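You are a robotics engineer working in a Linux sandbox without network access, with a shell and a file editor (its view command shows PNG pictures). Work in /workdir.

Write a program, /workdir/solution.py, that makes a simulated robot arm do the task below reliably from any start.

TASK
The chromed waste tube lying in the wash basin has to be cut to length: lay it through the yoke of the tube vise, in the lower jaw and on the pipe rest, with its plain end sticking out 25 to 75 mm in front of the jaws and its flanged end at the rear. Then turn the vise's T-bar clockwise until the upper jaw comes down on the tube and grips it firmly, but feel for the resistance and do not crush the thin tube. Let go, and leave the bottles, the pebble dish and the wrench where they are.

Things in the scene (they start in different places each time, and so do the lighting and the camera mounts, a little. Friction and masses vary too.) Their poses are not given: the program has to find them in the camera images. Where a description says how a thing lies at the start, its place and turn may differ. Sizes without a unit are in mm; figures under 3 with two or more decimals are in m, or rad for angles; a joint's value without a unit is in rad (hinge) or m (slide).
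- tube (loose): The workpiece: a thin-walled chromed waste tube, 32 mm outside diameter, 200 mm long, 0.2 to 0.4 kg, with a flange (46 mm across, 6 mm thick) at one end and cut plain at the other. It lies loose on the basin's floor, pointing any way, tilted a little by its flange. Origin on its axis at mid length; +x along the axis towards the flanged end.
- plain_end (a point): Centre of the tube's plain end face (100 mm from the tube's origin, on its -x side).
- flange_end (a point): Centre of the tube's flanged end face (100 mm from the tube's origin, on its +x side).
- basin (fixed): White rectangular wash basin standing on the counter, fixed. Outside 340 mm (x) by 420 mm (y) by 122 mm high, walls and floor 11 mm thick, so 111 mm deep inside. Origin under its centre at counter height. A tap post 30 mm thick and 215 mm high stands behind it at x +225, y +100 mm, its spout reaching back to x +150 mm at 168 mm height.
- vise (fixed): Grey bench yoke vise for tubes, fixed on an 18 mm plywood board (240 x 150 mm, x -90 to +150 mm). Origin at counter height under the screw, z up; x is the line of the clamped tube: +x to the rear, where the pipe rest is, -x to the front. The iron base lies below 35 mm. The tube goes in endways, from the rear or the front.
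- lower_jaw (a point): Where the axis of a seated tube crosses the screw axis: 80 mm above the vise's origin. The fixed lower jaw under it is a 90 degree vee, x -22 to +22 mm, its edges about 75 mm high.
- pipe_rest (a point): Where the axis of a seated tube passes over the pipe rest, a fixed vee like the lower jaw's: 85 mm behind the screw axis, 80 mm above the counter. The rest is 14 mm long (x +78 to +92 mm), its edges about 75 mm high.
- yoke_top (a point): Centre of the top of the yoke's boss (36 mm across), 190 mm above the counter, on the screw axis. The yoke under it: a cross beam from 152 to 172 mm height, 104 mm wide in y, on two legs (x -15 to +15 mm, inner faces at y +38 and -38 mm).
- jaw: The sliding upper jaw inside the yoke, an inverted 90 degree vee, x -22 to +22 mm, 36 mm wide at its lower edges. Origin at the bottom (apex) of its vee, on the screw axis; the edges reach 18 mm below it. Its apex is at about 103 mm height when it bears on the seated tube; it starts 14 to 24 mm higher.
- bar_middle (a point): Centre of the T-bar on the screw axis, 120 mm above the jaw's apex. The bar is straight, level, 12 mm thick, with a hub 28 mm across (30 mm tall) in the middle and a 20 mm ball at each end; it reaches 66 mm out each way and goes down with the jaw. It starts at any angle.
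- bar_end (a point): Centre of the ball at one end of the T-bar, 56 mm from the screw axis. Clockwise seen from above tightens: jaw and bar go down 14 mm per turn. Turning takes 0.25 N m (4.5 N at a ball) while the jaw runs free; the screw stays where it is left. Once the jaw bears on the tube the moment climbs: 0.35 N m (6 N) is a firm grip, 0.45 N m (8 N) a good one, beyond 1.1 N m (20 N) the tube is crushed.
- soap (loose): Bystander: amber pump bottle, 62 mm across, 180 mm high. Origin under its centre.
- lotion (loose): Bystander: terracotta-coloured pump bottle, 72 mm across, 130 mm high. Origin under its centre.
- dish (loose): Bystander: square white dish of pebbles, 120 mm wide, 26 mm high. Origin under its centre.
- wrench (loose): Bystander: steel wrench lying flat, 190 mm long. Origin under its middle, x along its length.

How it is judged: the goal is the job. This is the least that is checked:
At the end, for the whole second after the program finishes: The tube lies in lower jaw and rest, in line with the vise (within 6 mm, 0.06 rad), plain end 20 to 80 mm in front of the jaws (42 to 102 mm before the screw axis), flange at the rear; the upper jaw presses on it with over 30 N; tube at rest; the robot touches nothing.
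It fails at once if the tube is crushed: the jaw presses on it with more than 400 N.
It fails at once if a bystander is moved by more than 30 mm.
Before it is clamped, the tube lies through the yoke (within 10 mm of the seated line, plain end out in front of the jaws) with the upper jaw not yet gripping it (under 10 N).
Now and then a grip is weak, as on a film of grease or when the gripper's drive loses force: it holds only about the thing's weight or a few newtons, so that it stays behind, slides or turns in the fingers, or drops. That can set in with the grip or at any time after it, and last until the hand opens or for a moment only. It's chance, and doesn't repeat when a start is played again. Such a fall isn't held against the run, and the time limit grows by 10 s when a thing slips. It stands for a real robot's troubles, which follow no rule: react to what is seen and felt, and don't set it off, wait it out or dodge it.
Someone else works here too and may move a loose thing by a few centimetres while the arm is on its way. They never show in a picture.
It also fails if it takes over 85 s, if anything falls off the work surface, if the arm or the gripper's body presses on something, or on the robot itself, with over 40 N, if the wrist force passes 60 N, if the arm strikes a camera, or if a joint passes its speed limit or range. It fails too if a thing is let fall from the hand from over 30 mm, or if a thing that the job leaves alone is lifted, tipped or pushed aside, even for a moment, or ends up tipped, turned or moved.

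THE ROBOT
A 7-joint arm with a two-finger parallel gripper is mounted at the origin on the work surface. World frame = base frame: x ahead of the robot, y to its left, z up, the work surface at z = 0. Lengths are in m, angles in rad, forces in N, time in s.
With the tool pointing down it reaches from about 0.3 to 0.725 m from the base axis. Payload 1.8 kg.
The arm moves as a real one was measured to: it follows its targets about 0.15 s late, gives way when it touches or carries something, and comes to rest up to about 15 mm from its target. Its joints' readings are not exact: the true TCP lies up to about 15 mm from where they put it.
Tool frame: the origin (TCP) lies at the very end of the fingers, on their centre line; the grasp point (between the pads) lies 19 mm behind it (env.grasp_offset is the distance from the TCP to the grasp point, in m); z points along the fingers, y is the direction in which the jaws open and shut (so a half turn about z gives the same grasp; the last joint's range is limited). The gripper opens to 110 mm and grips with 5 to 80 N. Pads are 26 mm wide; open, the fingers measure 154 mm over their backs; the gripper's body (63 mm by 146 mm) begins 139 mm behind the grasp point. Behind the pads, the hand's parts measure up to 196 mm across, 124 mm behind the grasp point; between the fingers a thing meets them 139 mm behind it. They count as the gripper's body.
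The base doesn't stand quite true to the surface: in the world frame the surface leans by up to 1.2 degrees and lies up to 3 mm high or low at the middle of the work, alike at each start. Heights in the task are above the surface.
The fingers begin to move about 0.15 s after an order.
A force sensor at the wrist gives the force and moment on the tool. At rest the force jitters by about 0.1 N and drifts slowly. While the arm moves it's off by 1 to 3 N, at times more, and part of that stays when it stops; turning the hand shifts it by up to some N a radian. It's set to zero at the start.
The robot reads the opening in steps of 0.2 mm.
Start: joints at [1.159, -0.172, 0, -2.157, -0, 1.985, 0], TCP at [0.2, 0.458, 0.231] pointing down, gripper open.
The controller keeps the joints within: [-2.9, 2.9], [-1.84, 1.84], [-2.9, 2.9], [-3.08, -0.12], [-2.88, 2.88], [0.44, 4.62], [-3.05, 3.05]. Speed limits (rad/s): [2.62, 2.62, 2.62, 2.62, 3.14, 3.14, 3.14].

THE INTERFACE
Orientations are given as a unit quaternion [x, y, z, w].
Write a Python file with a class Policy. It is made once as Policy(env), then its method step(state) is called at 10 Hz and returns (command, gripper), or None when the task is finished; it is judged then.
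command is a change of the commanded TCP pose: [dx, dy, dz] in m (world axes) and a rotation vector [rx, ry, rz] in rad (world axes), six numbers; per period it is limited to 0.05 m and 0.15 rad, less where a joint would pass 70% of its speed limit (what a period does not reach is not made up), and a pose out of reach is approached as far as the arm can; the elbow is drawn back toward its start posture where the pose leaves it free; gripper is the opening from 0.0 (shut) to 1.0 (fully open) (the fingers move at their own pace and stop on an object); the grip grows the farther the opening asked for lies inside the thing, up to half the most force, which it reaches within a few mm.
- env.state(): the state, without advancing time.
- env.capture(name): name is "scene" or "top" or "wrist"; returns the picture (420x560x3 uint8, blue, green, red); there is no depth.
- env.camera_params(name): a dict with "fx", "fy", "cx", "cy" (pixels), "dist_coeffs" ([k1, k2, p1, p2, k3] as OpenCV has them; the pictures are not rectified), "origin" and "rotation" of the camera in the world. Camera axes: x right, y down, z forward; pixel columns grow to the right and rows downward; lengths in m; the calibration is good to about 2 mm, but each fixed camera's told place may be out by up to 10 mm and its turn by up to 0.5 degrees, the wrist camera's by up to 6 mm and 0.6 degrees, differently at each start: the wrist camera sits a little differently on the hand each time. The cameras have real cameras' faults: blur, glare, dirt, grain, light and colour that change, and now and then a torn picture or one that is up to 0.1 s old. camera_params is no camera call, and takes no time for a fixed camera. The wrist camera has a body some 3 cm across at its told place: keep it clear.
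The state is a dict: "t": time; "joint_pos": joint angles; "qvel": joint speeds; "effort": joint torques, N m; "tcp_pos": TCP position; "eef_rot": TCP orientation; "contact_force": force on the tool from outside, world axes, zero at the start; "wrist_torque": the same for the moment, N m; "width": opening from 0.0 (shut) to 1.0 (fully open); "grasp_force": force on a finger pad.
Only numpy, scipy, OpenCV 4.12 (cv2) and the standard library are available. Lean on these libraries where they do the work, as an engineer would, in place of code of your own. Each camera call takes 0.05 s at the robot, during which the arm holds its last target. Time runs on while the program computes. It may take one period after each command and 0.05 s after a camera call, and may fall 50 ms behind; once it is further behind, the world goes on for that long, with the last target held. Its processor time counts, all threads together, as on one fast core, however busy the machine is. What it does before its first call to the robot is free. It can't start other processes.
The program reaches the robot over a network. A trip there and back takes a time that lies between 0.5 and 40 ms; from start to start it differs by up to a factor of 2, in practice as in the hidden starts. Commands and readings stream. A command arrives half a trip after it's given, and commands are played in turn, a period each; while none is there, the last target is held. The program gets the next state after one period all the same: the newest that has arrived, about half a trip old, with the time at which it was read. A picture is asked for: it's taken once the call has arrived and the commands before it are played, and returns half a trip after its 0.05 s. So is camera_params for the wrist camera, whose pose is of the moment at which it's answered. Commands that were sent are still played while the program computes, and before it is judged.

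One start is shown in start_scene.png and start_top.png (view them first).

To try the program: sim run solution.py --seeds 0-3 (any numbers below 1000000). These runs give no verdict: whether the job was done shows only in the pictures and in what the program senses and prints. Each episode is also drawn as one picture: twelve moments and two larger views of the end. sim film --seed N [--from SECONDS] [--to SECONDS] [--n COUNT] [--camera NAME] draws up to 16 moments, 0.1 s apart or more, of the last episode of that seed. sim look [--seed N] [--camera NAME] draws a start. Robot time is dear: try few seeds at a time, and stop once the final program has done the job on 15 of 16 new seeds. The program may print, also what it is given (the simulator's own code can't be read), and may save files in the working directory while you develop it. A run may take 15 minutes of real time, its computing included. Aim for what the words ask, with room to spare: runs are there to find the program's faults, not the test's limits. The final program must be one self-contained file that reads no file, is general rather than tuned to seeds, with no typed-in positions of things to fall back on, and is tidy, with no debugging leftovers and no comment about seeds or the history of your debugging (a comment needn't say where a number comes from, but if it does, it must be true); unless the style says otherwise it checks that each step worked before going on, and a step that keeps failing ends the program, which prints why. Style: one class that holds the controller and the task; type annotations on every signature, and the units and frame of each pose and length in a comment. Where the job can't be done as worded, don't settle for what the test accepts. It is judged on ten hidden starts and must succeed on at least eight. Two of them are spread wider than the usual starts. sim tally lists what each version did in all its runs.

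View /workdir/start_scene.png

View /workdir/start_top.png

```bash
cd /workdir; ls -la; sim --help; sim run --help; sim look --help; sim film --help; nproc; python3 -c "import cv2,scipy,numpy,sys;print(cv2.__version__,scipy.__version__,numpy.__version__,sys.version)"
```

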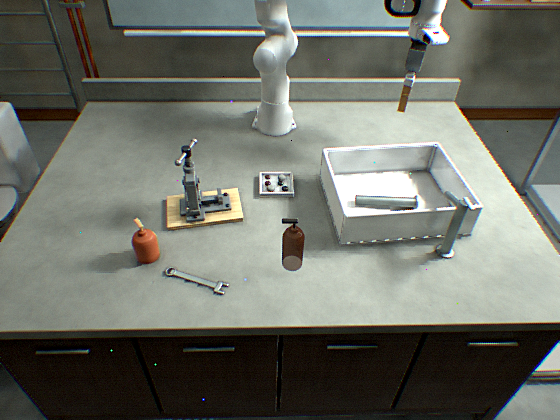

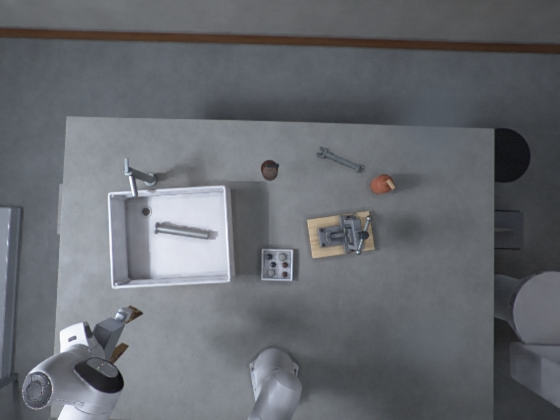

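```text
total 632
drwxr-xr-x  3 agent agent   4096 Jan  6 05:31 .
drwxr-xr-x 23 root  root    4096 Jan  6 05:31 ..
drwxr-xr-x  2 agent agent   4096 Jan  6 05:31 pics
-rw-r--r--  1 agent agent 391822 Jan  1  1970 start_scene.png
-rw-r--r--  1 agent agent 240950 Jan  1  1970 start_top.png
usage: sim [-h] {run,look,film,tally} ...

positional arguments:
  {run,look,film,tally}

options:
  -h, --help            show this help message and exit
usage: sim run [-h] [--seeds SEEDS] [--film] program

positional arguments:
  program

options:
  -h, --help     show this help message and exit
  --seeds SEEDS
  --film
usage: sim look [-h] [--seed SEED] [--camera CAMERA]

options:
  -h, --help       show this help message and exit
  --seed SEED
  --camera CAMERA
usage: sim film [-h] [--seed SEED] [--from START] [--to STOP] [--n N]
                [--camera CAMERA]

options:
  -h, --help       show this help message and exit
  --seed SEED
  --from START
  --to STOP
  --n N
  --camera CAMERA
4
4.12.0 1.16.1 2.3.5 3.13.15 (main, Aug  5 2026, 12:25:43) [GCC 15.3.0]
```

```bash
cd /workdir; for s in 1 2 3 4 5 6 7 8; do sim look --seed $s --camera top; done; sim look --seed 1 --camera wrist; sim look --seed 1; ls pics; sim tally
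```

```text
picture: /workdir/pics/look_1.png
picture: /workdir/pics/look_2.png
picture: /workdir/pics/look_3.png
picture: /workdir/pics/look_4.png
picture: /workdir/pics/look_5.png
picture: /workdir/pics/look_6.png
picture: /workdir/pics/look_7.png
picture: /workdir/pics/look_8.png
picture: /workdir/pics/look_9.png
picture: /workdir/pics/look_10.png
look_1.png
look_10.png
look_2.png
look_3.png
look_4.png
look_5.png
look_6.png
look_7.png
look_8.png
look_9.png
no runs yet
```

```bash
cd /workdir; python3 -c "
import cv2,numpy as np
I=[cv2.imread(f'pics/look_{i}.png') for i in range(1,11)]
print([i.shape for i in I])
I=[cv2.resize(i,(560,420)) for i in I[:9]]
cv2.imwrite('m.png',np.vstack([np.hstack(I[k*3:k*3+3]) for k in range(3)]))"
```

View /workdir/m.png

```text
[(420, 560, 3), (420, 560, 3), (420, 560, 3), (420, 560, 3), (420, 560, 3), (420, 560, 3), (420, 560, 3), (420, 560, 3), (420, 560, 3), (420, 560, 3)]
```

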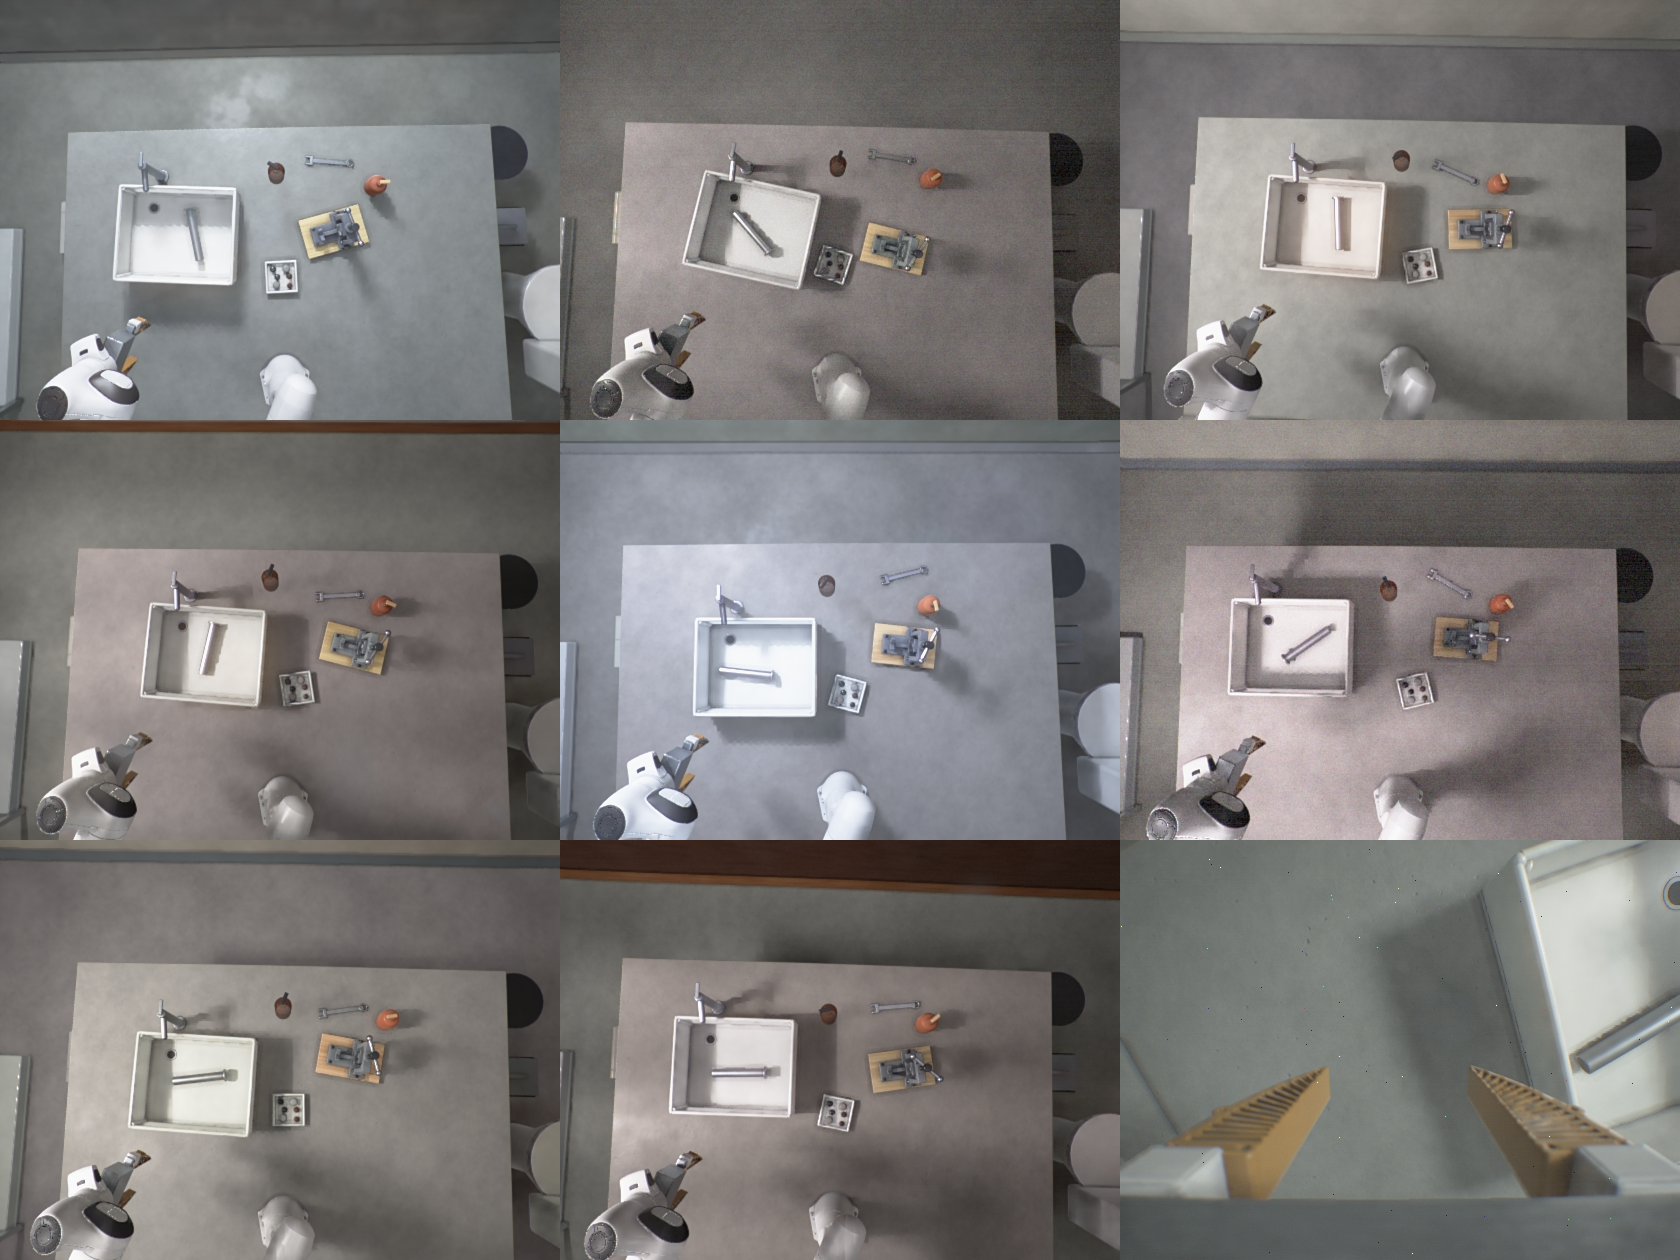

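```bash
mkdir -p /workdir/dev/d && cd /workdir && cat > dev/survey.py <<'E'
import numpy as np, cv2, pickle, os, time
from scipy.spatial.transform import Rotation as R
np.set_printoptions(precision=4,suppress=True,linewidth=160)
def down(yaw,tilt=0): return R.from_euler('z',yaw)*R.from_euler('y',tilt)*R.from_euler('x',np.pi)
class Policy:
    def __init__(s,env):
        s.env=env; s.g=s.run(); s.grip=1.; s.log=[]; s.pics=[]
    def step(s,st):
        s.st=st
        if not s.log: s.p=np.array(st['tcp_pos']); s.r=R.from_quat(st['eef_rot'])
        s.log.append((st,s.p.copy(),s.r.as_quat()))
        try: return next(s.g),s.grip
        except StopIteration:
            pickle.dump((s.log,s.pics),open('/workdir/dev/d/survey_%d.pk'%len(os.listdir('/workdir/dev/d')),'wb')); return None
    def move(s,p,r,T,w=8):
        p0,r0=s.p.copy(),s.r; rv=(r*r0.inv()).as_rotvec(); n=int(T*10)
        for i in range(1,n+1):
            u=.5-.5*np.cos(np.pi*i/n); pp=p0+u*(np.array(p)-p0); rr=R.from_rotvec(u*rv)*r0
            c=np.r_[pp-s.p,(rr*s.r.inv()).as_rotvec()]; s.p,s.r=pp,rr; yield c
        for i in range(w): yield np.zeros(6)
        print('err',s.st['tcp_pos']-s.p,(R.from_quat(s.st['eef_rot'])*s.r.inv()).as_rotvec(),np.array(s.st['joint_pos']),np.array(s.st['contact_force']),np.array(s.st['wrist_torque']))
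    def snap(s,*names):
        for n in names:
            im=s.env.capture(n); cp=s.env.camera_params(n); s.pics.append((n,im,cp,s.env.state()))
    def run(s):
        print(s.st, s.env.grasp_offset, s.r.as_matrix())
        s.snap('top','scene','wrist')
        for n,im,cp,st in s.pics: print(n,cp)
        cp=s.pics[-1][2]; Rc=np.array(cp['rotation']); Rc=R.from_quat(Rc).as_matrix() if Rc.size==4 else Rc
        print('cam in tool',s.r.inv().apply(cp['origin']-s.p),s.r.as_matrix().T@Rc)
        r0=s.r
        yield from s.move([.42,.33,.25],r0,2); s.snap('wrist')
        yield from s.move([.45,.33,.25],down(0),2); s.snap('wrist')
        yield from s.move([.45,-.05,.33],down(0),3); s.snap('wrist','top','scene')
        yield from s.move([.45,-.26,.33],down(0),2); s.snap('wrist','top','scene')
        yield from s.move([.45,-.15,.33],down(np.pi/2),3); s.snap('wrist')
        yield from s.move([.47,-.02,.16],down(np.pi/2),3); s.snap('wrist','top','scene')
        s.grip=.3
        yield from s.move([.47,-.0,.33],down(0),3); s.snap('wrist')
        yield from s.move([.47,-.1,.33],down(-np.pi/2),3); s.snap('wrist')
        yield from s.move([.47,-.0,.16],down(-np.pi/2),3); s.snap('wrist','top','scene')
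        s.grip=0
        yield from s.move([.47,-.0,.16],down(-np.pi/2,-.5),3); s.snap('wrist','top','scene')
E
sim run dev/survey.py --seeds 3; ls dev/d
```

```text
seed 3: ran (37.54 s)
  peaks (forces smoothed over 0.04 s; joint_speed as a share of its limit): {'wrist_N': 0.78, 'joint_speed': 0.28}
  printed:
    {'t': 0.0, 'joint_pos': array([ 1.159 , -0.1726, -0.    , -2.158 ,  0.    ,  1.9853,  0.    ]), 'qvel': array([ 0.0005,  0.0021, -0.0007, -0.0021, -0.0001, -0.0021,  0.    ]), 'effort': array([ -0.2926, -26.9132,  -0.4773,  25.2373,   0.7311,   2.695 ,   0.0679]), 'tcp_pos': array([0.2   , 0.4579, 0.231 ]), 'eef_rot': array([ 0.8367,  0.5476, -0.    ,  0.    ]), 'contact_force': array([0., 0., 0.]), 'wrist_torque': array([-0.0025, -0.0034, -0.0053]), 'grasp_force': 0.0, 'width': 1.0005067873303166} 0.0189 [[ 0.4003  0.9164 -0.    ]
     [ 0.9164 -0.4003 -0.0001]
     [-0.0001 -0.     -1.    ]]
    top {'fx': 341.34625, 'fy': 340.92625, 'cx': 278.51125, 'cy': 211.2325, 'dist_coeffs': array([-0.0535,  0.0622,  0.    ,  0.0009, -0.0204]), 'origin': array([0.5462, 0.0216, 1.3266]), 'rotation': array([ 0.7153, -0.6987,  0.0095, -0.0125])}
    scene {'fx': 428.39124999999996, 'fy': 428.39124999999996, 'cx': 276.79625000000004, 'cy': 189.97875, 'dist_coeffs': array([0., 0., 0., 0., 0.]), 'origin': array([ 1.5685, -0.061 ,  0.9782]), 'rotation': array([ 0.669 ,  0.616 , -0.2862, -0.3017])}
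    wrist {'fx': 292.0166666666667, 'fy': 296.15833333333336, 'cx': 279.5, 'cy': 209.5, 'dist_coeffs': array([-0.0428, -0.001 ,  0.    ,  0.    ,  0.    ]), 'origin': array([0.2258, 0.5253, 0.453 ]), 'rotation': array([ 0.9731, -0.2031, -0.0223,  0.1063])}
    cam in tool [ 0.072  -0.0033 -0.222 ] [[ 0.0003 -0.9764 -0.2158]
     [ 1.      0.0004 -0.0002]
     [ 0.0002 -0.2158  0.9764]]
    err [ 0.0007  0.0022 -0.0009] [ 0.0152 -0.0153 -0.0152] [ 0.8525 -0.0957 -0.179  -2.0297 -0.0161  1.9568 -0.4637] [-0.0652 -0.3518 -0.2352] [-0.0611  0.0475  0.0071]
    err [ 0.003  -0.0022 -0.0012] [ 0.0004 -0.0233  0.0157] [ 0.712  -0.0216 -0.0774 -1.9453 -0.0161  1.9429  0.6247] [ 0.346  -0.6668 -0.325 ] [ 0.0219  0.0188 -0.0094]
    err [ 0.0036 -0.0012 -0.0004] [-0.0099 -0.0183 -0.0116] [ 0.1558 -0.359  -0.2198 -2.0848 -0.0872  1.7518 -0.0246] [ 0.0183 -1.1319 -0.0718] [0.0199 0.0111 0.0004]
    err [-0.0006 -0.0018 -0.0013] [-0.0202 -0.0067 -0.0118] [-0.2626 -0.1548 -0.2356 -1.8872 -0.0515  1.7518 -0.475 ] [ 0.1105 -0.6802 -0.3657] [ 0.0303  0.0109 -0.0093]
    err [ 0.0052 -0.0042 -0.0019] [-0.0127  0.004  -0.0135] [-0.2424 -0.2556 -0.0657 -1.9945 -0.0304  1.7393 -1.8582] [-0.4075 -0.0352 -0.0588] [-0.0565 -0.013   0.0037]
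    err [-0.006  -0.0019  0.0017] [-0.0064  0.0194  0.0136] [-0.1295 -0.1976  0.0844 -2.364   0.0109  2.1481 -1.6373] [-0.5022 -0.1871 -0.2056] [-0.0621 -0.0388  0.0108]
    err [ 0.005  -0.0031 -0.0034] [-0.0123 -0.0126  0.0127] [-0.1284 -0.2877  0.1129 -2.0315  0.0203  1.7584 -0.0363] [ 0.049  -0.3307 -0.1078] [0.0278 0.0151 0.0053]
    err [ 0.0011  0.0032 -0.0023] [ 0.0044 -0.0157  0.0119] [-0.2605 -0.2695  0.0459 -2.0132  0.0203  1.7582  1.3391] [-0.8421 -1.3907 -0.3006] [-0.0585 -0.0602 -0.0092]
    err [-0.0068 -0.0002  0.0015] [-0.0001  0.022   0.0109] [-0.0912 -0.1986  0.0881 -2.3649  0.0203  2.1449  1.5437] [-0.6215 -1.1178 -0.0472] [-0.0244 -0.1439  0.0024]
    err [-0.0022  0.005  -0.0033] [ 0.0275 -0.0006  0.0105] [ 0.1214 -0.0892  0.1753 -2.3104 -0.4913  2.0295  2.1195] [-0.4923 -1.1569  0.1814] [ 1.033  -0.0966 -0.0106]
seed 3 drawn, picture: /workdir/pics/film_1_3.png
1 run
survey_0.pk
```

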